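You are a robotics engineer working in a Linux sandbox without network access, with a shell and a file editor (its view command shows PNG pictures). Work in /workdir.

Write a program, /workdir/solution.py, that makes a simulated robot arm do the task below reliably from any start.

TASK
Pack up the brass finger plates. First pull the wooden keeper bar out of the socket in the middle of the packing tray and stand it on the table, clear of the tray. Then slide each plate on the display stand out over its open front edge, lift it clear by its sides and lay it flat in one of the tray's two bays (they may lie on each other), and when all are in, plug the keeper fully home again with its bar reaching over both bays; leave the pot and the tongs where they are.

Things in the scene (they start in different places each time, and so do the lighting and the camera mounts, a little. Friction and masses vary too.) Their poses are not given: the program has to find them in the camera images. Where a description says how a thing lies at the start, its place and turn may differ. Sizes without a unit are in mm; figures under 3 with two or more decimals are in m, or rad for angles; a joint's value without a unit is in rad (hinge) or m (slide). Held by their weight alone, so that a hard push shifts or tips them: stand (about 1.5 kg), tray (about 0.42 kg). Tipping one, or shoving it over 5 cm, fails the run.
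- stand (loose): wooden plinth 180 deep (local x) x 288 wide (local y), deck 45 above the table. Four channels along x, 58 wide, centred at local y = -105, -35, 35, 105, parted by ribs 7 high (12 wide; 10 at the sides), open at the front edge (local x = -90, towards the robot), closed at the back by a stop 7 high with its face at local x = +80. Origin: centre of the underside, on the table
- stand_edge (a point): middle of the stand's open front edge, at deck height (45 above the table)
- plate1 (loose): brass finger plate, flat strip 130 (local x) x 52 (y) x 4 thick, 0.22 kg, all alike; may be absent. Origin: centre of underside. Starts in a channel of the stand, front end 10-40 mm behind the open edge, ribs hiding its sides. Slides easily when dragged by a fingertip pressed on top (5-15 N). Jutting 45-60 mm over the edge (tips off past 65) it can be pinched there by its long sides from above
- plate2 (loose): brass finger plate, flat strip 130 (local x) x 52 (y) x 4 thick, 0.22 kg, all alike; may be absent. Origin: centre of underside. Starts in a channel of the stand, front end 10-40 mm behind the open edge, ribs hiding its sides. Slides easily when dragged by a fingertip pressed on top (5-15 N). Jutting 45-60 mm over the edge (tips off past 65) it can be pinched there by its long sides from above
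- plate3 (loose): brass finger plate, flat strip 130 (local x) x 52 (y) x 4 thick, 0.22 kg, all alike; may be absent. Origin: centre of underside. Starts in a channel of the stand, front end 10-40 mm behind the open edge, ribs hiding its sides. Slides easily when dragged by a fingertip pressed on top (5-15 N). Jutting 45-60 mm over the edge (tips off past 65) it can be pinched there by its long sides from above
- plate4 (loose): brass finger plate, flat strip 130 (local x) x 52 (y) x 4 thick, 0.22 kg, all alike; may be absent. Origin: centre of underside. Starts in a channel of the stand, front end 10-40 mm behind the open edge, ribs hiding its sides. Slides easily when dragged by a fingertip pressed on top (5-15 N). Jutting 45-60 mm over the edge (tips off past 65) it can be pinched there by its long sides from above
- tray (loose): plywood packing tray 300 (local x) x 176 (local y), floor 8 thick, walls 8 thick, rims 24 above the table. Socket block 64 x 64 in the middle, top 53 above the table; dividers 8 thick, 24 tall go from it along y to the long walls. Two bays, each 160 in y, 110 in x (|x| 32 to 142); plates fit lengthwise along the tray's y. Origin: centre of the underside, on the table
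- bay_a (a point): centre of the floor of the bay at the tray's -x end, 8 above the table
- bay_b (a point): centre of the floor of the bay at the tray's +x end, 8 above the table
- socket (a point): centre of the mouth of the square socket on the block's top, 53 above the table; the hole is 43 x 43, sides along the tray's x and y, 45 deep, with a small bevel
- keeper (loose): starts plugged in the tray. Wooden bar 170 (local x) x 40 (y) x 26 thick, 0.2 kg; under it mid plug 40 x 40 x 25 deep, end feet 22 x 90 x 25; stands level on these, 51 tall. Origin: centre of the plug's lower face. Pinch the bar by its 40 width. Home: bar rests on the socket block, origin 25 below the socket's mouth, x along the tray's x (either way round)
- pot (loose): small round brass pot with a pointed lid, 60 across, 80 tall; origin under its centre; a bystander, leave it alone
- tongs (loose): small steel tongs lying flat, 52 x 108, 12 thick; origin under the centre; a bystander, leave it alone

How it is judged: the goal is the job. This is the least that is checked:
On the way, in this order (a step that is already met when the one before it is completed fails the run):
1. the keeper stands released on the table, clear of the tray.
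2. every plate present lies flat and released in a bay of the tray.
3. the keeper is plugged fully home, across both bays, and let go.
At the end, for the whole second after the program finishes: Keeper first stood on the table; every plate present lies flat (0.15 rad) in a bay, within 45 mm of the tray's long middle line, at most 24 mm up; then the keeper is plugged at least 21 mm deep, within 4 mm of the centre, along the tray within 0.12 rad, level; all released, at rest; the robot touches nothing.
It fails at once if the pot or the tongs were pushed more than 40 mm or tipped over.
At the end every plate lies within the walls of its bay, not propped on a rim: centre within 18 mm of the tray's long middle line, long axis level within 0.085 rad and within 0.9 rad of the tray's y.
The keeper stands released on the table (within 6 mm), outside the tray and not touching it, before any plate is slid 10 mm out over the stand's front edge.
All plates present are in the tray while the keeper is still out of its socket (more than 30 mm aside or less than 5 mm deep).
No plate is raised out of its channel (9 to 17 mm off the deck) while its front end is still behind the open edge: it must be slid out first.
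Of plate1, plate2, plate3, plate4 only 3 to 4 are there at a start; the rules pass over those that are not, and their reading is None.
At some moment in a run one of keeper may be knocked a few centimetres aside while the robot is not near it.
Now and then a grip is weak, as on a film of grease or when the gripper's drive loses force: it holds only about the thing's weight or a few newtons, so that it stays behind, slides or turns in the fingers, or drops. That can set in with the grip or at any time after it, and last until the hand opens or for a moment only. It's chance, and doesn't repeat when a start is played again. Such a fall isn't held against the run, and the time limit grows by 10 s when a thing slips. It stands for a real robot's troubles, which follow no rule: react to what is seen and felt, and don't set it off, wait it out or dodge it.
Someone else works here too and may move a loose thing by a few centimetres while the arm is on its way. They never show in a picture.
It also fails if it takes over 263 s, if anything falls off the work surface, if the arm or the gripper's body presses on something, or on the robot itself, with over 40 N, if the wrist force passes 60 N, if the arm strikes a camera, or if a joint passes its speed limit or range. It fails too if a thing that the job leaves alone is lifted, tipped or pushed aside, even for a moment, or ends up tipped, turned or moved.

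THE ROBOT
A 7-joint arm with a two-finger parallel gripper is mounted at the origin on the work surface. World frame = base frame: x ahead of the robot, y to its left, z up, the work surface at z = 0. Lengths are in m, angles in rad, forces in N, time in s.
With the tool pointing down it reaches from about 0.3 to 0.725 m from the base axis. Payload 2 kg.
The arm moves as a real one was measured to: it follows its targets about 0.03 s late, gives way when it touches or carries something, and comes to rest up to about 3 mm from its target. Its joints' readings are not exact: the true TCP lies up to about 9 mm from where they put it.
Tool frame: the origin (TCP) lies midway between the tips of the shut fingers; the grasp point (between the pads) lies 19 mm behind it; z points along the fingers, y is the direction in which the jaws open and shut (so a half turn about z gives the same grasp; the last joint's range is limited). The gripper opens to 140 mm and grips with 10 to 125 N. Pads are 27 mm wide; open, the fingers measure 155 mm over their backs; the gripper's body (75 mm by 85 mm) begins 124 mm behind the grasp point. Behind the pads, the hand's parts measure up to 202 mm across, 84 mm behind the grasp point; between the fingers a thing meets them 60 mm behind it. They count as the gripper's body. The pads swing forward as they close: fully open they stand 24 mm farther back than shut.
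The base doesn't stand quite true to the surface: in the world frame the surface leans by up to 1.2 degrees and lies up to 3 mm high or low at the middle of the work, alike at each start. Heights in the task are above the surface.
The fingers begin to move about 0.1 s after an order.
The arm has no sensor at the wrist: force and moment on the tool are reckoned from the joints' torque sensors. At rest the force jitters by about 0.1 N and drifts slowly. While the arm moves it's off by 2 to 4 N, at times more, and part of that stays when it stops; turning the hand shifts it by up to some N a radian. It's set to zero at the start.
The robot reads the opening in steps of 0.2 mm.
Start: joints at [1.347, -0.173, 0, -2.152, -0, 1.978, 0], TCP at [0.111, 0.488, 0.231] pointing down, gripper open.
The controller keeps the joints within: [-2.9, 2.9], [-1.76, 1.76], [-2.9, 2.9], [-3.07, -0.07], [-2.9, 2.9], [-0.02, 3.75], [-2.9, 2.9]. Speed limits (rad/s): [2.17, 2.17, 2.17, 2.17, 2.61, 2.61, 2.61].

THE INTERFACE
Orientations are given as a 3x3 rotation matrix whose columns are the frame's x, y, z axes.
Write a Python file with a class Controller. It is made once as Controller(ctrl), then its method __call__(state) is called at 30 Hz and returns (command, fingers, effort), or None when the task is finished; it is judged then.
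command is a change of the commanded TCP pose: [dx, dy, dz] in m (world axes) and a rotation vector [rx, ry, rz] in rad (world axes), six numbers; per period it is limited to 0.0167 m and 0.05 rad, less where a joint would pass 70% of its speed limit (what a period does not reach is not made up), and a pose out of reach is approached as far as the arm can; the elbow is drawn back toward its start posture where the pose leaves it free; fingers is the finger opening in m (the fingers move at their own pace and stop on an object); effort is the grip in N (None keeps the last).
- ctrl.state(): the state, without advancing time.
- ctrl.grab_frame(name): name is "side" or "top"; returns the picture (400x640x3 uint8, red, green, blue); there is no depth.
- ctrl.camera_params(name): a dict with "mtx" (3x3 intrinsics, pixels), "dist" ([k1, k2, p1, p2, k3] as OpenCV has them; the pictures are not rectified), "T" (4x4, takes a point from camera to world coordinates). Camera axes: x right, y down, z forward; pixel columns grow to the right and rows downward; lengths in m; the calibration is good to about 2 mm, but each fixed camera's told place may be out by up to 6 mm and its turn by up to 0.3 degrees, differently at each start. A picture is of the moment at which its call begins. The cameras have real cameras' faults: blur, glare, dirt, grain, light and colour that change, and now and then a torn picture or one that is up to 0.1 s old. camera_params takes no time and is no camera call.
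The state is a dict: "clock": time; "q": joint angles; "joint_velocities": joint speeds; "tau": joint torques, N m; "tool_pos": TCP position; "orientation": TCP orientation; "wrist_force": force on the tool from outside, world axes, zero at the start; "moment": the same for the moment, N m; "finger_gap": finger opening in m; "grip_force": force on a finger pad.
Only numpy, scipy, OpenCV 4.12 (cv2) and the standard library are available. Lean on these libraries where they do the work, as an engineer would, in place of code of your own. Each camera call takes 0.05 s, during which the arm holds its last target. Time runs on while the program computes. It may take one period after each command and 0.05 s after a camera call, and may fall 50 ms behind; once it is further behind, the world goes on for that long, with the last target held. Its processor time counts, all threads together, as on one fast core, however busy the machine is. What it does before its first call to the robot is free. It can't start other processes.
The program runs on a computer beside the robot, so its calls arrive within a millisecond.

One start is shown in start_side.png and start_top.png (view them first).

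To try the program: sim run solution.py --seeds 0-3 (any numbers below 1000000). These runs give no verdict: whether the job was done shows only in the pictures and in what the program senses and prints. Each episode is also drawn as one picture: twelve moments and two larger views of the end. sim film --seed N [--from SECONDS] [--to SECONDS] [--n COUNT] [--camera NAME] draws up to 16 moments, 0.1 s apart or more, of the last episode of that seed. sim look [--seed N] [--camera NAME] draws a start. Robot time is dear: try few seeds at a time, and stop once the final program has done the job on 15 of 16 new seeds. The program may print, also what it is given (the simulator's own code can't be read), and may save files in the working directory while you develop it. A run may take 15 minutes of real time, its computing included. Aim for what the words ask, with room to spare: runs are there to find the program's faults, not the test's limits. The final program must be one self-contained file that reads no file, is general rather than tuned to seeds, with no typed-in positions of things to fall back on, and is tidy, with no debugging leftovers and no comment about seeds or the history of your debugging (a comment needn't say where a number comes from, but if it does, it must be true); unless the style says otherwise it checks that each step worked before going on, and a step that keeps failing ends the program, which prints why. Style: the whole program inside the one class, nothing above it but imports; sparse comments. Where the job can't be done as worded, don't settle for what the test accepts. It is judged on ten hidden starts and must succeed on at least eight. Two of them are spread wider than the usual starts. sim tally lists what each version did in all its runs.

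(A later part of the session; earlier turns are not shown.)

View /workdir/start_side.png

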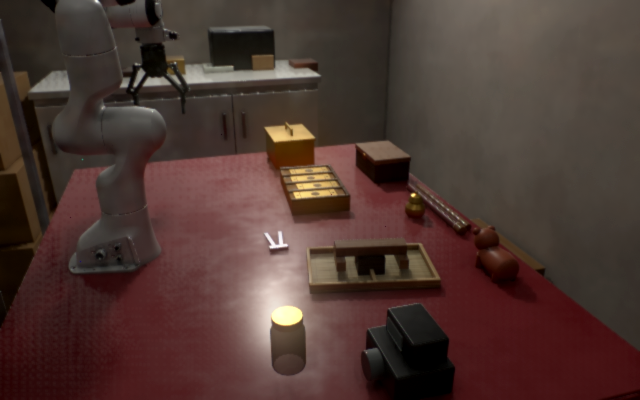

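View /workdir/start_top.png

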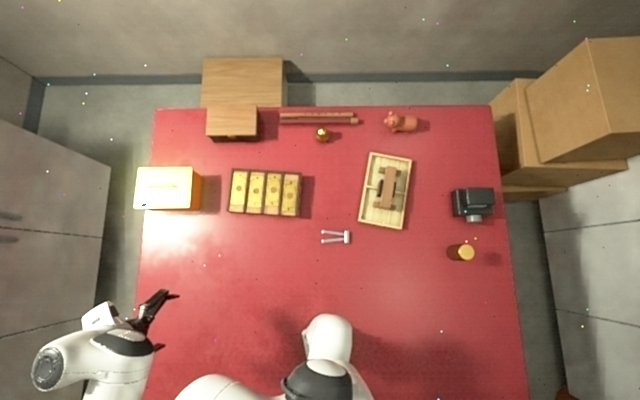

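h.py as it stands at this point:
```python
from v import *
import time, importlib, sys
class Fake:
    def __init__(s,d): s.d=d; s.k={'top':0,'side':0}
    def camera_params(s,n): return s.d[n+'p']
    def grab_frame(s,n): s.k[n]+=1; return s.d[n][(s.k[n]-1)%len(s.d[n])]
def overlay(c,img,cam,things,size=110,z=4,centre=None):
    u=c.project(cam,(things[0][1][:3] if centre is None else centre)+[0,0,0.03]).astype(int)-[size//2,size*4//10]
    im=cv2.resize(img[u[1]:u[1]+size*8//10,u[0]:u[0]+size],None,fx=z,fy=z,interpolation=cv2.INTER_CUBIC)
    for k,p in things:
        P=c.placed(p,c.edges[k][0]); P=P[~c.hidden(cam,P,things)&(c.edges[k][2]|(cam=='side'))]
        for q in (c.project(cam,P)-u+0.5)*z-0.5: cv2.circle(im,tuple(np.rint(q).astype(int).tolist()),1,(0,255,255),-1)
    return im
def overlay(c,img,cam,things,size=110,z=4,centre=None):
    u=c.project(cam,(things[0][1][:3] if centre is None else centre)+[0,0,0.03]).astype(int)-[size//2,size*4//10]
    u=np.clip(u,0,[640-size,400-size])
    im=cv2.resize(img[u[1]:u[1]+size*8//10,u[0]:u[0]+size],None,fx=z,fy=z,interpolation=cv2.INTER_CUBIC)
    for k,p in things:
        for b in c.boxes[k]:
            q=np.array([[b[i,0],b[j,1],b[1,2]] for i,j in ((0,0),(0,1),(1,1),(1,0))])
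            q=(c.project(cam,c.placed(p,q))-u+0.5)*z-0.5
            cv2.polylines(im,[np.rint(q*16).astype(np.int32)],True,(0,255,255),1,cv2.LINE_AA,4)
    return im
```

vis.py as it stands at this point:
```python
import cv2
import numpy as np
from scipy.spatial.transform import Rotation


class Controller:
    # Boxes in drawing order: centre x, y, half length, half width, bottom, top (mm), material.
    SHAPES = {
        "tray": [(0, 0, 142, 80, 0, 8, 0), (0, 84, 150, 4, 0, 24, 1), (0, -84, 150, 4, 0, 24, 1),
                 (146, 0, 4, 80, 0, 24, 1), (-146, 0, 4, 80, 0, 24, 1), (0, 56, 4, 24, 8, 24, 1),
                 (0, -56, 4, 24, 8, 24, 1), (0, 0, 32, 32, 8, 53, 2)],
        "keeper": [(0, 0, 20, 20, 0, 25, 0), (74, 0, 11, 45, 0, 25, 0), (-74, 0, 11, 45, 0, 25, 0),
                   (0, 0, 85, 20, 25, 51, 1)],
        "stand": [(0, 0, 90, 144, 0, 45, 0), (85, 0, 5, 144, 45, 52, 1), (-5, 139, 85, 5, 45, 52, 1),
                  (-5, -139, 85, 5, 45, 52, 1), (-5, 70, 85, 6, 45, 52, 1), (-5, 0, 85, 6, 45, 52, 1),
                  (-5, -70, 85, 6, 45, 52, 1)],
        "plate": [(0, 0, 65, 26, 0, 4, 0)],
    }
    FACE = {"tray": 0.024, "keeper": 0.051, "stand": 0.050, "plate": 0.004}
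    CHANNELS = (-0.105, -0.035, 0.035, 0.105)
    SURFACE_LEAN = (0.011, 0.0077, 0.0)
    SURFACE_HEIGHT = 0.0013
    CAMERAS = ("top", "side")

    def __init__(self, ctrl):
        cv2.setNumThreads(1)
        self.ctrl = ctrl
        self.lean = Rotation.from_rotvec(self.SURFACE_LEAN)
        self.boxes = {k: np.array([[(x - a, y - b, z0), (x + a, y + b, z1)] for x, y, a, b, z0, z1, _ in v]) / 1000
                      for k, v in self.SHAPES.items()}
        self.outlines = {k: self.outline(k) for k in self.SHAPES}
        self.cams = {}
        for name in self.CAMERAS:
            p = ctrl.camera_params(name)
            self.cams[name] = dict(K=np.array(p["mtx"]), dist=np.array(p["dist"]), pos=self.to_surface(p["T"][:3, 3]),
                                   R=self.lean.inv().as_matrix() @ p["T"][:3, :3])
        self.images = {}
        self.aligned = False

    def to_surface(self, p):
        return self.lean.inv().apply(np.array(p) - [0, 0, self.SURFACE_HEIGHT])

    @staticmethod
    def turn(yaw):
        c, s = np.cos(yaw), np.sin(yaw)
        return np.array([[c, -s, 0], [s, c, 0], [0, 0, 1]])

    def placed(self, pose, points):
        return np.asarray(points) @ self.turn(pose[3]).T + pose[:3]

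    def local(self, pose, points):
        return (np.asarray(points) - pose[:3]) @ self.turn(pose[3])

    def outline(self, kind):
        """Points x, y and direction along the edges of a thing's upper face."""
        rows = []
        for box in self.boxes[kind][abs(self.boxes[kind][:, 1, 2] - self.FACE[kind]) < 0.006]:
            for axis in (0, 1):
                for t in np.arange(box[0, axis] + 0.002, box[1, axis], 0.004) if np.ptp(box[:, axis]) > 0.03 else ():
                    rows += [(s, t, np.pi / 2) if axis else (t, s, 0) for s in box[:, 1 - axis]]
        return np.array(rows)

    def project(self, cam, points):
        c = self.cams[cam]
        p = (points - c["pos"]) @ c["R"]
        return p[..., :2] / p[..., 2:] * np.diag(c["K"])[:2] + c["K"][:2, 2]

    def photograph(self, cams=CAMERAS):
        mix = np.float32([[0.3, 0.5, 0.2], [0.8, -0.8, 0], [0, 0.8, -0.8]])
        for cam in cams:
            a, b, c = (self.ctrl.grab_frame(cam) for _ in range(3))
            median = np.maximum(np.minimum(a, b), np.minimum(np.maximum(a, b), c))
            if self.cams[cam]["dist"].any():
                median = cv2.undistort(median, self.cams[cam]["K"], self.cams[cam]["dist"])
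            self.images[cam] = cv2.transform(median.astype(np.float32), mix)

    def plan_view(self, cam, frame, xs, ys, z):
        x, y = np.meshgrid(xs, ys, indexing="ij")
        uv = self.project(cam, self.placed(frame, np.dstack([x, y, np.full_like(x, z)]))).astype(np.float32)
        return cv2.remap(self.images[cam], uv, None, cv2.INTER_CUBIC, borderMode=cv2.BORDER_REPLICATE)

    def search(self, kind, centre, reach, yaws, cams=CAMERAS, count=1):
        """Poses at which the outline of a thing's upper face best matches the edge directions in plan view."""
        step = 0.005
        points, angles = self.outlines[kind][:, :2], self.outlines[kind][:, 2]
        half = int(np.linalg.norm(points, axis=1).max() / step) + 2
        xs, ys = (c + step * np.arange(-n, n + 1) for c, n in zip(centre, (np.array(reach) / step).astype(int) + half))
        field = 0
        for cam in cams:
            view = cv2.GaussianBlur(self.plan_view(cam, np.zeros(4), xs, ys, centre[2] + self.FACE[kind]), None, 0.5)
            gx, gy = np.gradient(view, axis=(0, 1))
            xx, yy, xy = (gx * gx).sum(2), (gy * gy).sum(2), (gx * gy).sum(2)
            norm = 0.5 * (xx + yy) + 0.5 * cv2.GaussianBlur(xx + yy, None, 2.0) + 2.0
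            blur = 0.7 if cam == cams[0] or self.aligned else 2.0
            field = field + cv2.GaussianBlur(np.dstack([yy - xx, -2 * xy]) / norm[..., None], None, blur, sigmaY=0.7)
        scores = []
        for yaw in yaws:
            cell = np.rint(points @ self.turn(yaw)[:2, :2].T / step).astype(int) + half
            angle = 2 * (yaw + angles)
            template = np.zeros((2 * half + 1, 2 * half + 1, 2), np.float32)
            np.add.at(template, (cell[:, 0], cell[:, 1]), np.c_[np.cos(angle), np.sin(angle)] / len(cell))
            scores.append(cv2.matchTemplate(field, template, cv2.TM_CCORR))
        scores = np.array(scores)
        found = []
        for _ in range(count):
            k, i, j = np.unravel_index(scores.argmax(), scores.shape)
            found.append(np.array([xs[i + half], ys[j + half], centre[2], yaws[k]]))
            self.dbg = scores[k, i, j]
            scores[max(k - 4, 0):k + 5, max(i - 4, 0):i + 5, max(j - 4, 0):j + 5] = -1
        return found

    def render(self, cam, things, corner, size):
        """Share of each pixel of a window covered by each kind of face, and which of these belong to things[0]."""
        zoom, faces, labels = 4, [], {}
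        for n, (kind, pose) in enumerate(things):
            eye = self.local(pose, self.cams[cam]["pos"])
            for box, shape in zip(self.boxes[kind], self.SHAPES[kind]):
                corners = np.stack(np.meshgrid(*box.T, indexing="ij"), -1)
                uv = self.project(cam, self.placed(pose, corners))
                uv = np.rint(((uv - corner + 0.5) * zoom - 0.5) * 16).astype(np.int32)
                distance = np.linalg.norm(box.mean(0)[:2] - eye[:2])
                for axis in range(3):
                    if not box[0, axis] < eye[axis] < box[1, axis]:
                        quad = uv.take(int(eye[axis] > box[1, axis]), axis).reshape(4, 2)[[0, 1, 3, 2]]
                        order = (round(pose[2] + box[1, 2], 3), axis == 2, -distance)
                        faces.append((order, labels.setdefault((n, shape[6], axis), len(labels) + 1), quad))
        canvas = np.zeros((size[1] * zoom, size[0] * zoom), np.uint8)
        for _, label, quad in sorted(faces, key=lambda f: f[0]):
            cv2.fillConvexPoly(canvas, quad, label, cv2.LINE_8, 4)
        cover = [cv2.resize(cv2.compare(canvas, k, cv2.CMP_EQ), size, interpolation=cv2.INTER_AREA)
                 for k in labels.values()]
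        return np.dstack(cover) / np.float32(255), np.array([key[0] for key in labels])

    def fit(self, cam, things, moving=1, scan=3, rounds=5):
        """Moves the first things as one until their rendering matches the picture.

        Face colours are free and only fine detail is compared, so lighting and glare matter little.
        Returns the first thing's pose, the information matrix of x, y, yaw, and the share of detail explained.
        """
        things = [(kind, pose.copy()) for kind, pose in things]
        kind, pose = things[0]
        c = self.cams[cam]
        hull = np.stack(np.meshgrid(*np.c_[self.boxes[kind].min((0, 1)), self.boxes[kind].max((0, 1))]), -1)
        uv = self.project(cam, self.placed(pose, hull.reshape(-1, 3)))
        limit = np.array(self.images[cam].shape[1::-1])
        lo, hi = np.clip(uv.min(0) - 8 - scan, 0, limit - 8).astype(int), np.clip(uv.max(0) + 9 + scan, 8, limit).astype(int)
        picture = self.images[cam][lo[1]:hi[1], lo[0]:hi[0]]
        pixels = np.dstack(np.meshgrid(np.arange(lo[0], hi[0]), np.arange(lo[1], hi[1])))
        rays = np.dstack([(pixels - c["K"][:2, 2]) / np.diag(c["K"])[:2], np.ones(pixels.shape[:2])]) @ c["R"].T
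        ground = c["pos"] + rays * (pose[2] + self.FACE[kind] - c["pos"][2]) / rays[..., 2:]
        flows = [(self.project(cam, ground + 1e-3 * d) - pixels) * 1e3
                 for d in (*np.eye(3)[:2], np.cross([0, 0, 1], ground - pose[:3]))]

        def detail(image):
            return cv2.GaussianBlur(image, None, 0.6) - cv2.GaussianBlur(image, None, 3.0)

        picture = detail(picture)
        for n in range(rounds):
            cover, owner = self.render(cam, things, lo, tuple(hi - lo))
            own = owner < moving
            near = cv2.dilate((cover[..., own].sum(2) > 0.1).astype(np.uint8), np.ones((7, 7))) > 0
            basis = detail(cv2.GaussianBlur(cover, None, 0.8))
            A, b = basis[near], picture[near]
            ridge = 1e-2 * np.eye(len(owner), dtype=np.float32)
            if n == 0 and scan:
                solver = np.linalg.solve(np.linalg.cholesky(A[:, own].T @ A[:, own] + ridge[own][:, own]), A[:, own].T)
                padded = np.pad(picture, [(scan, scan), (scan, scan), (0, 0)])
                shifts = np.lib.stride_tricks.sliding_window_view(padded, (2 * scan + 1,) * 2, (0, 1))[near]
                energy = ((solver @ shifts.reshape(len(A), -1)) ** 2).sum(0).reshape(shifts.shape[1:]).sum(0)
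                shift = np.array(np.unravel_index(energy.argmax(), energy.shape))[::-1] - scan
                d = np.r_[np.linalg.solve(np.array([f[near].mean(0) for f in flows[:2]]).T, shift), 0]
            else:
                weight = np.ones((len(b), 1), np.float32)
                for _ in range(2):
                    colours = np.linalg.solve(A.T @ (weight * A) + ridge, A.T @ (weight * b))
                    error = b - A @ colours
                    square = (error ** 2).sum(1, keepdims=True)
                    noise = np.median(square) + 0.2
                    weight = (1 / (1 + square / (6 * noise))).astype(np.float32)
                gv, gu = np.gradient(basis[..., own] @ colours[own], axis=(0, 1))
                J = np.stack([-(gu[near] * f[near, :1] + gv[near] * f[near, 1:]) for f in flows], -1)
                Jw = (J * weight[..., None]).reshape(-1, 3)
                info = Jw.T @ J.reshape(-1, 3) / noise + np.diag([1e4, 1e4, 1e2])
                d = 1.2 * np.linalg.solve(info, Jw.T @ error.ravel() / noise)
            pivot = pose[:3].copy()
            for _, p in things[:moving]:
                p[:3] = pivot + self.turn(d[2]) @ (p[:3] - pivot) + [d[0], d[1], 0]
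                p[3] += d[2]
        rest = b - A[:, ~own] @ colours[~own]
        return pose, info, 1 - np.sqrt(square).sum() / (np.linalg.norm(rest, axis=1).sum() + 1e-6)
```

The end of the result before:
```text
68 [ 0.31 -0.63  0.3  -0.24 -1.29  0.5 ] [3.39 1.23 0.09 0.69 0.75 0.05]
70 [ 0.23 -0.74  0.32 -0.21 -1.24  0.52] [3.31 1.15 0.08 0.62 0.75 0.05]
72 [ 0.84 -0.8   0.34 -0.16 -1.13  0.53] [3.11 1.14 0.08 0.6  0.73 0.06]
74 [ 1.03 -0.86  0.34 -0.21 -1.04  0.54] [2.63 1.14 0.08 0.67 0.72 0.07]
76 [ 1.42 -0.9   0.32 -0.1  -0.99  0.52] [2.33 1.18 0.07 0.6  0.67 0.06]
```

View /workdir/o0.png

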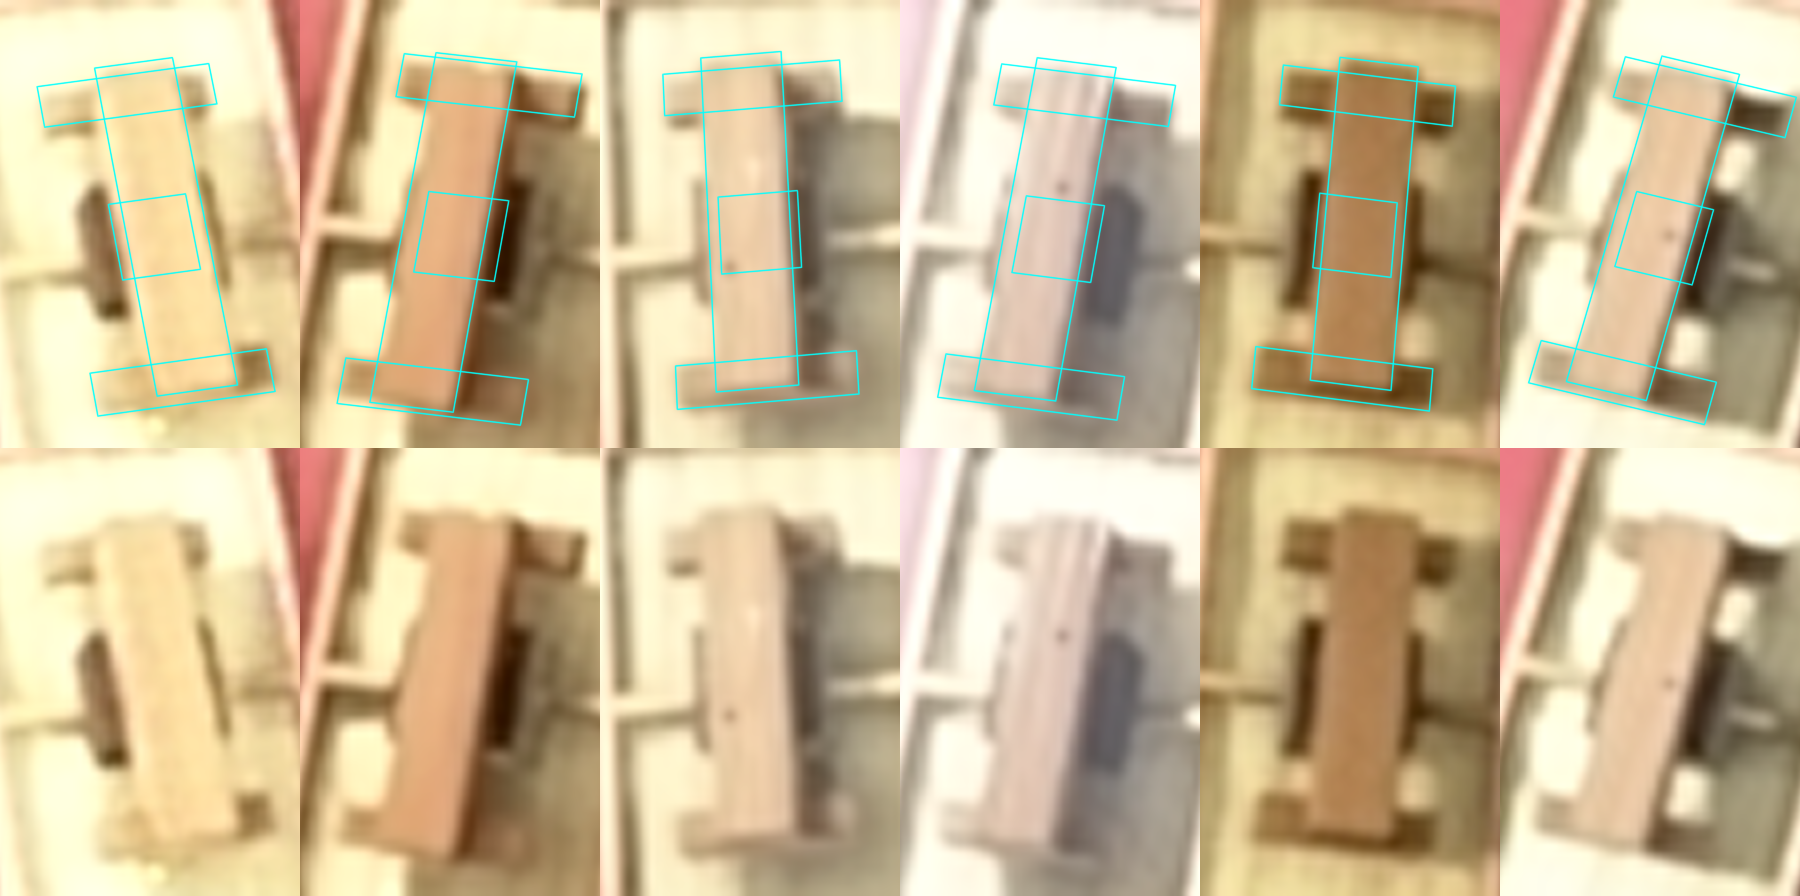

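```bash
cd /workdir; python3 - <<'E'
v=open('vis.py').read()
geo=v[v.index("    def to_surface"):]
geo=geo.replace("            self.dbg = scores[k, i, j]\n","").replace("or self.aligned else","else")
geo=geo.replace("Returns the first thing's pose, the information matrix of x, y, yaw, and the share of detail explained.","Returns the first thing's pose and the share of the detail that it explains.").replace("return pose, info, 1","return pose, 1")
geo=geo.replace("and which of these belong to things[0]","and the thing that each belongs to")
head=v[:v.index("    def __init__")]
init='''    PLATE_WIDTH, BAR_WIDTH = 0.052, 0.040
    DECK, FLOOR, HOME = 0.045, 0.008, 0.028
    EDGE, BAY, JUT = -0.090, 0.089, 0.054
    BAR_GRIP, PLATE_GRIP, PINCH = 0.031, -0.007, 0.036
    CARRY, HOVER = 0.105, 0.14
    RATE = 30

    class Setback(Exception):
        """A step went wrong; the scene is looked at again before it is retried."""

    def __init__(self, ctrl):
        cv2.setNumThreads(1)
        self.ctrl = ctrl
        self.lean = Rotation.from_rotvec(self.SURFACE_LEAN)
        self.boxes = {k: np.array([[(x - a, y - b, z0), (x + a, y + b, z1)] for x, y, a, b, z0, z1, _ in v]) / 1000
                      for k, v in self.SHAPES.items()}
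        self.outlines = {k: self.outline(k) for k in self.SHAPES}
        self.cams = {}
        for name in self.CAMERAS:
            p = ctrl.camera_params(name)
            self.cams[name] = dict(K=np.array(p["mtx"]), dist=np.array(p["dist"]), pos=self.to_surface(p["T"][:3, 3]),
                                   R=self.lean.inv().as_matrix() @ p["T"][:3, :3])
        self.images, self.pose, self.views, self.skew, self.plates = {}, {}, {}, {}, {}
        self.marks = []
        self.stowed = {-1: 0, 1: 0}
        self.plugged = True
        self.deck = self.DECK
        self.held = self.target = None
        self.opening, self.effort = 0.08, 60.0
        self.steps = self.job()

    def __call__(self, state):
        self.state = state
        self.tilt = self.lean.inv() * Rotation.from_matrix(state["orientation"]) * Rotation.from_euler("x", np.pi)
        self.tool = np.r_[self.to_surface(state["tool_pos"]), self.tilt.as_euler("ZYX")[0]]
        self.force = np.array(state["wrist_force"])
        if self.target is None:
            self.target = self.tool.copy()
        command = next(self.steps, None)
        if command is None:
            return None
        return self.lean.apply(command.reshape(2, 3)).ravel(), self.opening, self.effort

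    # Geometry. A pose is x, y, z, yaw in a frame that lies in the work surface.

'''
open('p_head.py','w').write(head+init+geo)
E
cat > p_scene.py <<'E'

    # The scene

    def assembly(self, kind, pose):
        """A thing and what it carries, as far as that is known."""
        things = [(kind, pose)]
        if kind == "stand":
            things += [("plate", np.r_[self.placed(pose, [x, self.CHANNELS[n], self.DECK]), pose[3]])
                       for n, x in self.plates.items()]
        if kind == "tray" and self.plugged:
            things.append(("keeper", pose + [0, 0, self.HOME, 0]))
        return things

    def fit_assembly(self, cam, kind, pose, scan=3, rounds=5):
        things = self.assembly(kind, pose)
        return self.fit(cam, things, len(things), scan, rounds)

    def skew_at(self, cam, pose):
        """Where a camera sees a thing, less where the top camera does."""
        if cam == "top" or not self.skew:
            return np.zeros(4)
        places, skews = zip(*sorted(self.skew.items()))
        return np.array([np.interp(pose[1], places, s) for s in np.transpose(skews)])

    def best_fit(self, kind, guesses, cams=CAMERAS, scan=3):
        tries = [{cam: self.fit_assembly(cam, kind, g + self.skew_at(cam, g), scan, 4) for cam in cams} for g in guesses]
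        return max(tries, key=lambda views: sum(q for _, q in views.values()))

    def fuse(self, views):
        trust = {"top": np.ones(4), "side": np.array([1, 0.1, 1, 1])}
        return np.average([p - self.skew_at(cam, p) for cam, (p, _) in views.items()], axis=0,
                          weights=[trust[cam] * max(q, 0.01) ** 4 for cam, (_, q) in views.items()])

    def survey(self):
        self.photograph()
        for kind in ("tray", "stand"):
            guesses = self.search(kind, (0.53, 0, 0), (0.22, 0.48), np.arange(-1.55, 1.56, 0.06), count=4)
            self.views[kind] = self.best_fit(kind, guesses, scan=5)
        self.read_channels(first=True)
        for kind, views in self.views.items():
            views.update({cam: self.fit_assembly(cam, kind, p) for cam, (p, _) in views.items()})
        for views in self.views.values():
            (top, top_quality), (side, side_quality) = views["top"], views["side"]
            if min(top_quality, side_quality) > 0.2 and np.linalg.norm(side - top) < 0.05:
                self.skew[top[1]] = side - top
        self.pose = {kind: self.fuse(views) for kind, views in self.views.items()}
        return all(max(q for _, q in views.values()) > 0.3 for views in self.views.values())

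    def track(self, kind, cams=CAMERAS):
        """Updates a thing's pose from the latest pictures; returns how far it has moved."""
        old, before = self.pose[kind], self.views[kind]
        views = {cam: self.fit_assembly(cam, kind, before[cam][0], 3, 4) for cam in cams}

        def score(v):
            return sum(v[cam][1] for cam in cams)

        if score(views) < 0.8 * score(before):
            guesses = self.search(kind, old, (0.08, 0.08), old[3] + np.arange(-0.6, 0.61, 0.06), cams, 3)
            views = max(views, self.best_fit(kind, guesses, cams), key=score)
        if cams == self.CAMERAS:
            self.views[kind], self.pose[kind] = views, self.fuse(views)
        else:
            change = views["side"][0] - before["side"][0]
            if score(views) > 0.6 * score(before) and np.linalg.norm(change * [1, 0.6, 0, 0.08]) > 0.004:
                self.pose[kind] = old + change
                self.views[kind] = {cam: (p + change, q) for cam, (p, q) in before.items()}
        return np.linalg.norm((self.pose[kind] - old) * [1, 1, 0, 0.1])

    def channel_evidence(self, n, centres):
        """How much better a plate at each centre explains the colours along a channel than an empty one."""
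        xs = np.arange(-0.165, 0.077, 0.001)

        def band(middle, half):
            return 0.5 * (np.tanh((xs - middle + half) / 0.004) - np.tanh((xs - middle - half) / 0.004))

        total = 0
        for cam, (stand, _) in self.views["stand"].items():
            ys = self.CHANNELS[n] + np.arange(-0.008, 0.009, 0.002)
            profile = self.plan_view(cam, stand, xs, ys, self.DECK + 0.004).mean(1) * [0.7, 1, 1]
            eye = self.local(stand, self.cams[cam]["pos"])
            slant = (self.EDGE - eye[0]) / eye[2]
            edge, foot = self.EDGE - 0.004 * slant, self.EDGE - 0.049 * max(slant, 0.1)
            deck, table, stop = band(edge + 0.2, 0.2), band(foot - 0.2, 0.2), band(0.09, 0.012)
            plain = np.c_[np.ones_like(xs), deck, deck * xs, table, table * xs, table * xs ** 2, stop]
            bases = [np.c_[plain * (1 - band(c, 0.065))[:, None], band(c, 0.065)[:, None] * np.vander(xs - c, 3),
                           band(c, 0.012), band(c - 0.055, 0.002) + band(c + 0.055, 0.002)] for c in centres]
            errors = []
            for A in (np.c_[plain, deck * xs ** 2], *bases):
                A = A / (np.linalg.norm(A, axis=0) + 1e-2)
                colours = np.linalg.solve(A.T @ A + 1e-5 * np.eye(A.shape[1]), A.T @ profile)
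                errors.append(np.linalg.norm(profile - A @ colours, axis=1).mean() + 0.7)
            total = total + np.log(errors[0] / np.array(errors[1:]))
        return total

    def read_channels(self, first=False):
        centres = np.arange(-0.019 if first else -0.095, 0.0165, 0.001)
        self.evidence = {}
        for n in range(4) if first else list(self.plates):
            evidence = self.channel_evidence(n, centres)
            self.plates[n], self.evidence[n] = centres[evidence.argmax()], evidence.max()
        if first:
            weakest = min(self.evidence, key=self.evidence.get)
            if self.evidence[weakest] < 0.5:
                del self.plates[weakest]

    def free_spot(self, yaw):
        """A clear place for the keeper on the tray's side of the table."""
        step, tray = 0.005, self.pose["tray"]
        xs, ys = np.arange(0, 0.85, step), np.arange(-0.65, 0.65, step)
        view = cv2.medianBlur(self.plan_view("top", np.zeros(4), xs, ys, 0.01), 3)
        slope = np.linalg.norm(np.gradient(cv2.GaussianBlur(view, None, 1.0), axis=(0, 1)), axis=(0, 3))
        clutter = np.clip(slope / (2 * np.median(slope) + 1.5) - 1, 0, 1)
        grid = np.dstack([*np.meshgrid(xs, ys, indexing="ij"), np.zeros_like(slope)])
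        clutter[(abs(self.local(tray, grid)[..., :2]) < [0.16, 0.10]).all(2)] = 2
        clutter[(abs(self.local(self.pose["stand"], grid)[..., :2] + [0.06, 0]) < [0.16, 0.17]).all(2)] = 2
        around = np.dstack([*np.meshgrid(*[step * np.arange(-36, 37)] * 2, indexing="ij"), np.zeros((73, 73))])
        gap = np.linalg.norm(np.maximum(abs(around @ self.turn(yaw))[..., :2] - [0.085, 0.045], 0), axis=2)
        cost = cv2.filter2D(clutter, -1, np.clip(1 - gap / 0.08, 0, 1) ** 2)
        cost += 30 * np.linalg.norm(grid - tray[:3], axis=2)
        radius = np.linalg.norm(grid, axis=2)
        cost[(radius < 0.34) | (radius > 0.66) | (grid[..., 0] < 0.15) | (grid[..., 1] * np.sign(tray[1]) < 0.15)] = np.inf
        return np.r_[grid.reshape(-1, 3)[cost.argmin()], yaw]

    def mark(self, tool, seen, doubt):
        """A pinch centres the hand on a thing, which tells the arm's offset from the cameras across the jaws."""
        across = self.turn(tool[3])[:2, 1]
        self.marks.append((seen[:2].copy(), across, across @ (tool - seen)[:2], doubt))

    def aim(self, pose, point, yaw=0.0):
        """Tool pose for a point of a seen thing."""
        goal = np.r_[self.placed(pose, point), pose[3] + yaw]
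        rows = [np.r_[across, offset] / np.hypot(doubt, 0.01 * np.linalg.norm(place - goal[:2]))
                for place, across, offset, doubt in self.marks]
        rows = np.vstack([*rows, np.eye(2, 3) / 0.012])
        goal[:2] += np.linalg.lstsq(rows[:, :2], rows[:, 2], rcond=None)[0]
        return goal
E
cat > p_motion.py <<'E'

    # Motion

    def step(self, change=(0, 0, 0, 0), level=(0, 0)):
        self.target = self.target + change
        yield np.r_[change[:3], level, change[3]].astype(float)
        if self.held and abs(self.state["finger_gap"] - self.held) > 0.005:
            raise self.Setback("the thing slipped out of the fingers")

    def wait(self, seconds):
        for _ in range(round(seconds * self.RATE)):
            yield from self.step()

    def move(self, goal, speed=0.4, arc=False, guard=25):
        """Smooth move of the commanded pose, straight or round the base; stops if something is in the way."""
        ends = np.array([self.target, goal])
        length, swing = np.linalg.norm(ends[1, :3] - ends[0, :3]), 0
        if arc:
            ends[:, :2] = np.c_[np.hypot(ends[:, 0], ends[:, 1]), np.arctan2(ends[:, 1], ends[:, 0])]
            swing = ends[1, 1] - ends[0, 1]
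        spin = ends[1, 3] - ends[0, 3]
        turning = max(abs(swing), abs(spin), abs(swing - spin) / 1.4) / 1.1
        n = int(self.RATE * max(1.6 * max(length / speed, turning), 2.2 * np.sqrt(length), 0.15))
        path = ends[0] + np.outer(0.5 - 0.5 * np.cos(np.pi * np.arange(1, n + 1) / n), ends[1] - ends[0])
        if arc:
            path[:, :2] = path[:, :1] * np.c_[np.cos(path[:, 1]), np.sin(path[:, 1])]
        start = self.force
        for pose in path:
            yield from self.step(pose - self.target)
            if np.linalg.norm(self.force) > max(guard, np.linalg.norm(start) + 8):
                raise self.Setback("the hand met something on its way")

    def settle(self, goal):
        """Takes out what the free arm still lacks of a goal, and any tilt of the hand."""
        yield from self.wait(0.2)
        level = (Rotation.from_euler("z", self.tool[3]) * self.tilt.inv()).as_rotvec()[:2]
        self.target = self.tool.copy()
        change = goal - self.target
        n = 4 + int(max(np.linalg.norm(change[:3]) / 0.003, abs(change[3]) / 0.01, np.linalg.norm(level) / 0.01))
        for _ in range(n):
            yield from self.step(change / n, level / n)

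    def rise(self, z, speed=0.3):
        if self.target[2] < z:
            yield from self.move(np.r_[self.target[:2], z, self.target[3]], speed)

    def travel(self, goal, z):
        """Brings the hand to height z over a goal."""
        above = np.r_[goal[:2], z, goal[3]]
        yield from self.rise(min(z, self.HOVER))
        inner = min(np.hypot(*self.target[:2]), np.hypot(*goal[:2]))
        arc = np.hypot(*(self.target + goal)[:2] / 2) < min(inner, 0.36)
        yield from self.move(above, 0.25 if self.held else 0.42, arc)
        yield from self.settle(above)

    def lower(self, z, speed=0.025, press=6.0):
        """Goes down towards height z; true if the hand or its load is stopped on the way."""
        rest, lag, pressed = self.force[2], self.tool[2] - self.target[2], 0
        while self.target[2] > z + 1e-5:
            yield from self.step([0, 0, -min(speed / self.RATE, self.target[2] - z), 0])
            pressed = pressed + 1 if self.force[2] - rest > press else 0
            stalled = self.tool[2] - self.target[2] - lag > 0.001 + press / 2500 + 0.06 * speed
            if pressed > 1 or stalled or (not self.held and self.state["grip_force"] > 1.0):
                return True
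        return False

    def drop_to(self, z, speed=0.15):
        yield from self.move(np.r_[self.target[:2], z, self.target[3]], speed, guard=14)
        yield from self.wait(0.1)

    def fingers(self, opening, speed=0.2):
        self.opening = self.state["finger_gap"]
        while abs(opening - self.opening) > 1e-6:
            self.opening += np.clip(opening - self.opening, -speed / self.RATE, speed / self.RATE)
            yield from self.step()

    def relax(self):
        """Lets the commanded pose follow where a fixed thing has drawn the hand."""
        yield from self.move(np.r_[self.tool[:2], self.target[2], self.tool[3]], guard=40)
        yield from self.wait(0.1)

    def grasp(self, width):
        self.effort = 20.0
        yield from self.fingers(width - 0.006, 0.04)
        self.opening, self.effort = 0.0, 70.0
        yield from self.wait(0.5)
        if abs(self.state["finger_gap"] - width) > 0.004:
            raise self.Setback(f"the fingers shut to {self.state['finger_gap'] * 1000:.0f} mm, not {width * 1000:.0f}")
        self.held = self.state["finger_gap"]
        yield from self.relax()

    def release(self, opening):
        self.held = None
        yield from self.move(np.r_[self.tool[:2], self.tool[2] - 0.0003, self.target[3]], guard=40)
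        yield from self.fingers(opening, 0.06)
        yield from self.wait(0.25)
E
cat > p_job.py <<'E'

    # The job

    def look(self):
        """Swings the arm out of both cameras' view and finds everything again."""
        azimuth = np.copysign(1.0, self.pose["stand"][1])
        yield from self.travel(np.array([0.37 * np.cos(azimuth), 0.37 * np.sin(azimuth), 0, 0.3 * azimuth]), 0.28)
        self.photograph()
        for kind in self.pose:
            self.track(kind)
        self.read_channels()

    def approach(self, kind, point, yaw, z):
        """Hovers over a point of a thing, following the thing if it is moved meanwhile."""
        for _ in range(4):
            goal = self.aim(self.pose[kind], point, yaw)
            yield from self.travel(goal, z)
            self.photograph(("side",))
            if self.track(kind, ("side",)) == 0:
                return goal
        raise self.Setback(f"the {kind} keeps moving")

    def unplug(self):
        self.opening = 0.08
        goal = yield from self.approach("tray", [0, 0, self.HOME + self.BAR_GRIP], 0, self.HOVER)
        spot = self.spot
        yield from self.drop_to(goal[2] + 0.028)
        if (yield from self.lower(goal[2], 0.04)):
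            raise self.Setback("the fingers landed on the keeper")
        yield from self.grasp(self.BAR_WIDTH)
        pulled = self.tool.copy()
        yield from self.rise(self.CARRY, 0.06)
        self.plugged = False
        yield from self.travel(self.aim(spot, [0, 0, 0]), self.CARRY)
        yield from self.drop_to(self.BAR_GRIP + 0.012)
        if not (yield from self.lower(self.BAR_GRIP - 0.012)):
            raise self.Setback("no table under the keeper")
        yield from self.release(0.08)
        stood = self.tool.copy()
        self.pose["keeper"] = spot
        self.views["keeper"] = {cam: (spot + self.skew_at(cam, spot), 1.0) for cam in self.CAMERAS}
        yield from self.look()
        self.mark(pulled, self.pose["tray"], 0.001)
        self.mark(stood, self.pose["keeper"], 0.001)

    def slide(self, n):
        self.opening = 0.0
        travel = self.plates[n] - (self.EDGE + 0.065 - self.JUT)
        goal = yield from self.approach("stand", [self.plates[n] + 0.03, self.CHANNELS[n], self.deck + 0.004], 0, 0.11)
        yield from self.drop_to(goal[2] + 0.012)
        rest = self.force[2]
        if not (yield from self.lower(goal[2] - 0.01, 0.018)):
            raise self.Setback("nothing under the fingertips")
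        yield from self.wait(0.15)
        self.deck = self.tool[2] - 0.004
        start, out = self.tool.copy(), -self.turn(goal[3])[:, 0]
        for k in range(6 * self.RATE):
            left = travel - out @ (self.tool - start)[:3]
            if left < 0.001:
                break
            speed = 0 if k < 10 else np.clip(3 * left, 0.008, 0.04)
            press = np.clip((self.force[2] - rest - 9) * 5e-5, -3e-4, 3e-4)
            yield from self.step(np.r_[out[:2] * speed / self.RATE, press, 0])
            if out @ (self.target - self.tool)[:3] > 0.025:
                raise self.Setback("the plate will not slide")
        yield from self.relax()
        yield from self.rise(self.tool[2] + 0.01, 0.05)
        self.plates[n] -= travel

    def stow(self, n):
        self.opening = 0.085
        pinch = min(self.plates[n] - self.PINCH, self.EDGE - 0.022)
        reach = self.plates[n] - pinch
        goal = yield from self.approach("stand", [pinch, self.CHANNELS[n], self.deck + self.PLATE_GRIP], 0, 0.11)
        yield from self.drop_to(goal[2] + 0.016)
        if (yield from self.lower(goal[2], 0.035)):
            raise self.Setback("the fingers landed on the stand")
        yield from self.grasp(self.PLATE_WIDTH)
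        self.mark(self.tool, np.r_[self.placed(self.pose["stand"], [pinch, self.CHANNELS[n], 0]), 0], 0.003)
        yield from self.rise(self.CARRY, 0.08)
        del self.plates[n]
        bay = min(self.stowed, key=self.stowed.get)
        side = np.sign(self.pose["tray"][1])
        goal = yield from self.approach("tray", [bay * self.BAY, -side * reach, self.FLOOR], side * np.pi / 2, self.CARRY)
        yield from self.drop_to(goal[2] + 0.026)
        touched = yield from self.lower(goal[2] - 0.012)
        print("place", touched, self.tool[2])
        yield from self.release(0.066)
        self.stowed[bay] += 1

    def plug(self):
        self.opening = 0.08
        goal = yield from self.approach("keeper", [0, 0, self.BAR_GRIP], 0, self.CARRY)
        yield from self.drop_to(goal[2] + 0.028)
        if (yield from self.lower(goal[2], 0.04)):
            raise self.Setback("the fingers landed on the keeper")
        yield from self.grasp(self.BAR_WIDTH)
        grip = self.tool[2]
        yield from self.rise(self.CARRY, 0.1)
        goal = yield from self.approach("tray", [0, 0, self.HOME + grip], 0, self.CARRY)
        tray = self.views["tray"]["side"][0]
        tray, _ = self.fit("side", [("tray", tray)], 1, 0)
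        seen, quality = self.fit("side", [("keeper", tray + [0, 0, self.tool[2] - grip, 0]), ("tray", tray)], 1, 4, 6)
        ray = tray[:2] - self.cams["side"]["pos"][:2]
        along = self.turn(goal[3])[:2, 0]
        error = np.linalg.solve(np.c_[along, ray], (seen - tray)[:2])[0]
        print("in hand", error, quality, seen - tray, self.tool - goal)
        goal[:2] -= along * (error - along @ (self.tool - goal)[:2])
        mouth = goal[2] + 0.025
        for k in range(20):
            shift = 0.0023 * np.sqrt(k) * np.array([np.cos(2.4 * k), np.sin(2.4 * k)])
            above = np.r_[goal[:2] + shift, mouth + 0.005, goal[3]]
            yield from self.move(above, 0.1)
            if k == 0:
                yield from self.settle(above)
            yield from self.lower(goal[2] - 0.008, 0.025, 9.0)
            print("peck", k, self.tool[2] - goal[2], self.tool - above)
            if self.tool[2] < goal[2] + 0.004:
                break
            yield from self.rise(mouth + 0.005)
        yield from self.release(0.08)
        self.plugged = True
        del self.pose["keeper"]

    def job(self):
        try:
            self.survey()
            tray = self.pose["tray"]
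            self.spot = self.free_spot(tray[3] + np.copysign(np.pi / 2, tray[1]))
            yield from self.settle(self.tool)
            yield from self.unplug()
            while self.plates:
                n = min(self.plates, key=self.plates.get)
                if self.EDGE + 0.065 - self.plates[n] < 0.046:
                    yield from self.slide(n)
                else:
                    yield from self.stow(n)
                yield from self.look()
            yield from self.plug()
            yield from self.look()
        except self.Setback as e:
            print("stopped:", e)
            self.held = None
            yield from self.wait(1)
            yield from self.look()
E
cat > p_dev.py <<'E'

import pickle, time, traceback
np.set_printoptions(precision=4,suppress=True,linewidth=200)
Base=Controller
class Controller(Base):
    def __init__(s,c):
        s.log=[]; s.shots=[]; s.raw={}
        class Tap:
            camera_params=staticmethod(c.camera_params)
            state=staticmethod(c.state)
            def grab_frame(_,n):
                f=c.grab_frame(n); s.raw.setdefault(n,[]).append(f); return f
        s.params={n+'p':c.camera_params(n) for n in s.CAMERAS}
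        Base.__init__(s,Tap())
    def photograph(s,cams=Base.CAMERAS):
        s.raw={}; Base.photograph(s,cams)
        import copy
        s.shots.append(dict(s.raw,t=s.state['clock'],tool=s.tool,mem=copy.deepcopy({k:v for k,v in vars(s).items() if k in('pose','views','skew','plates','stowed','plugged','marks','deck','laid')}),**s.params))
    def say(s,*a): print('%.1f'%s.state['clock'],*a)
    def look(s,*a,**k):
        r=yield from Base.look(s,*a,**k)
        s.say('look',{k:(v[[0,1,3]]*1e3).round(1).tolist()+[round(float(q),2) for _,q in s.views[k].values()] for k,v in s.pose.items()},{n:(round(float(x)*1e3),round(float(s.evidence.get(n,0)),2)) for n,x in s.plates.items()},'deck %.1f'%(s.deck*1e3))
        return r
    def survey(s):
        r=Base.survey(s); s.say('survey',s.pose,s.plates,s.evidence); return r
    def mark(s,*a):
        Base.mark(s,*a); s.say('mark',s.marks[-1][1],'%.1f'%(s.marks[-1][2]*1e3))
    def __call__(s,st):
        try: r=Base.__call__(s,st)
        except Exception: print(traceback.format_exc()); r=None
        s.log.append(dict(st,tool=s.tool,target=s.target,opening=s.opening))
        if r is None or (st['clock']>258 and not hasattr(s,'dumped')):
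            s.dumped=1
            fn='/workdir/d/r%d.pkl'%(time.time_ns()//10**8); print(fn)
            pickle.dump((s.log,s.shots),open(fn,'wb'))
        return r
E
cat > mk.sh <<'E'
cat p_head.py p_scene.py p_motion.py p_job.py > solution.py; cat solution.py p_dev.py > dev.py
E
sh mk.sh
cat > e3.py <<'E'
from h import *; from solution import Controller
np.set_printoptions(precision=3,suppress=True,linewidth=200)
D=load(); ims=[]
for i,d in enumerate(D):
    c=Controller(Fake(d)); t=time.process_time(); ok=c.survey(); tr=c.pose['tray']; sp=c.free_spot(tr[3]+np.pi/2)
    print(i,ok,'%.1f'%(time.process_time()-t),{n:round(x*1e3) for n,x in c.plates.items()},np.array(list(c.evidence.values())),[(v*1e3).round()[[0,1,3]] for v in c.skew.values()],np.array([q for v in c.views.values() for _,q in v.values()]),sp)
    im=d['top'][0].copy()
    cv2.polylines(im,[c.project('top',c.placed(sp,[[.085,.045,0],[.085,-.045,0],[-.085,-.045,0],[-.085,.045,0]])).astype(np.int32)],True,(0,255,255))
    ims.append(im[110:330,150:500])
cv2.imwrite('o0.png',np.vstack([np.hstack(ims[i*4:i*4+4]) for i in range(6)])[...,::-1])
E
export OMP_NUM_THREADS=1 OPENBLAS_NUM_THREADS=1; python3 e3.py
```

View /workdir/o0.png

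```text
0 True 7.2 {0: -11, 1: 4, 2: 1, 3: -7} [0.796 1.274 0.789 0.985] [array([  5., -23., -10.]), array([  6., -17.,  -5.])] [0.5   0.478 0.67  0.596] [0.235 0.29  0.    1.526]
1 True 6.5 {0: -11, 1: 5, 2: -8, 3: 2} [1.872 1.712 1.796 1.64 ] [array([-6., -4., -6.]), array([-6.,  0., -1.])] [0.456 0.425 0.533 0.486] [ 0.285 -0.285  0.     1.756]
2 True 6.2 {0: 2, 1: 2, 2: -4, 3: 0} [1.634 1.643 0.727 1.885] [array([-2.,  7.,  6.]), array([-0., 15.,  7.])] [0.508 0.448 0.624 0.332] [ 0.275 -0.22   0.     1.344]
3 True 5.7 {0: -5, 1: -3, 2: 4, 3: -9} [1.51  1.48  1.765 1.465] [array([ -3., -12.,   0.]), array([-1.,  2.,  5.])] [0.498 0.435 0.514 0.497] [0.275 0.24  0.    1.669]
4 True 5.9 {0: 1, 1: 7, 2: 10, 3: 11} [2.056 2.019 1.904 2.043] [array([ 1., -1.,  1.]), array([-0.,  8.,  0.])] [0.43  0.389 0.556 0.437] [ 0.185 -0.29   0.     1.404]
5 True 6.8 {0: 11, 2: -1, 3: -7} [1.067 0.367 1.4   1.561] [array([ 1., 16.,  5.]), array([ 5.,  7., 11.])] [0.489 0.438 0.666 0.306] [0.265 0.285 0.    1.34 ]
6 True 6.8 {0: 1, 1: 7, 3: -11} [1.109 0.991 0.409 1.277] [array([ 8., 10.,  1.]), array([ 4., 11.,  1.])] [0.492 0.475 0.501 0.52 ] [0.205 0.295 0.    1.801]
7 True 6.5 {0: -1, 1: -2, 2: 6, 3: -8} [1.552 1.819 1.494 1.68 ] [array([-5.,  9., -1.]), array([-2.,  9., -4.])] [0.525 0.488 0.604 0.52 ] [0.27  0.23  0.    1.731]
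8 True 6.5 {0: 0, 1: -3, 2: -12} [1.092 1.228 1.336 0.259] [array([ -2., -10.,  -2.]), array([-1., -3.,  3.])] [0.521 0.464 0.617 0.482] [0.185 0.29  0.    1.362]
9 True 5.7 {0: -9, 1: -3, 2: -18, 3: -3} [1.375 1.24  0.539 1.129] [array([-11.,   0.,   3.]), array([-10.,  11.,   3.])] [0.481 0.465 0.566 0.445] [ 0.25  -0.295  0.     1.664]
10 True 5.6 {0: -2, 1: -2, 2: -5, 3: -6} [2.2   2.186 2.203 2.285] [array([ 2., 11., -0.]), array([ 1., 26., -0.])] [0.498 0.487 0.667 0.474] [ 0.265 -0.25   0.     1.482]
11 True 5.7 {0: 2, 1: -4, 2: 2, 3: -4} [1.201 1.112 1.087 0.892] [array([ 9.,  7., -4.]), array([11., 21.,  9.])] [0.496 0.449 0.39  0.355] [ 0.24  -0.245  0.     1.387]
12 True 5.6 {0: 7, 1: -7, 2: 9, 3: 9} [1.588 1.73  1.317 1.112] [array([-11.,   4.,   3.]), array([-4.,  6.,  8.])] [0.505 0.438 0.628 0.56 ] [0.15  0.42  0.    1.378]
13 True 4.9 {0: 10, 1: -2, 2: -9, 3: 5} [1.721 2.028 2.102 1.974] [array([ -8.,   1., -12.]), array([-6.,  3., -2.])] [0.452 0.502 0.54  0.505] [0.29  0.33  0.    1.322]
14 True 5.7 {0: 1, 1: 5, 2: 3} [1.57  1.61  1.426 0.266] [array([ -2., -12.,   2.]), array([-2., -6.,  8.])] [0.508 0.449 0.65  0.456] [0.265 0.245 0.    1.682]
15 True 5.7 {0: 7, 1: -4, 2: -2, 3: -10} [1.582 1.817 1.952 1.88 ] [array([-1., -7., -5.]), array([-1., -2., -4.])] [0.44  0.444 0.621 0.526] [0.245 0.245 0.    1.605]
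16 True 6.0 {0: 6, 2: -8, 3: -5} [1.501 0.237 1.969 1.706] [array([ 5.,  7., 13.]), array([6., 9., 8.])] [0.494 0.483 0.609 0.408] [0.25  0.235 0.    1.745]
17 True 6.1 {0: -11, 1: 12, 2: 2} [1.579 1.01  1.227 0.332] [array([ 4., -6.,  1.]), array([ 3., -5.,  4.])] [0.497 0.485 0.611 0.522] [ 0.25  -0.275  0.     1.626]
18 True 5.8 {0: -3, 1: 8, 2: 2, 3: 6} [1.344 0.952 1.206 1.213] [array([ 1.,  8., -4.]), array([ 8., 27., -8.])] [0.484 0.485 0.564 0.324] [ 0.24  -0.245  0.     1.489]
19 True 5.1 {0: 8, 1: 1, 2: -3, 3: -10} [1.957 2.051 2.097 2.084] [array([-2.,  4.,  3.]), array([-1.,  2.,  3.])] [0.506 0.481 0.617 0.49 ] [0.265 0.265 0.    1.592]
20 True 6.0 {1: 9, 2: -4, 3: -5} [0.215 1.7   2.026 1.728] [array([-5., -7., 18.]), array([-1.,  2.,  9.])] [0.466 0.491 0.616 0.519] [0.275 0.31  0.    1.339]
21 True 6.0 {0: 6, 1: -10, 2: 4, 3: 12} [1.362 0.502 1.658 1.259] [array([-11., -13.,  -6.]), array([ -9., -14.,  -9.])] [0.467 0.317 0.629 0.533] [ 0.28  -0.295  0.     1.776]
22 True 5.7 {0: -6, 1: 6, 2: -3, 3: -6} [1.579 1.619 1.499 1.734] [array([-0., 11.,  2.]), array([ 4., 10.,  2.])] [0.504 0.444 0.63  0.535] [0.325 0.165 0.    1.546]
23 True 4.7 {0: 7, 1: -9, 3: -12} [1.145 1.759 0.423 1.57 ] [array([-8.,  1.,  3.]), array([-11.,   1.,   6.])] [0.463 0.474 0.657 0.534] [ 0.255 -0.275  0.     1.661]
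```

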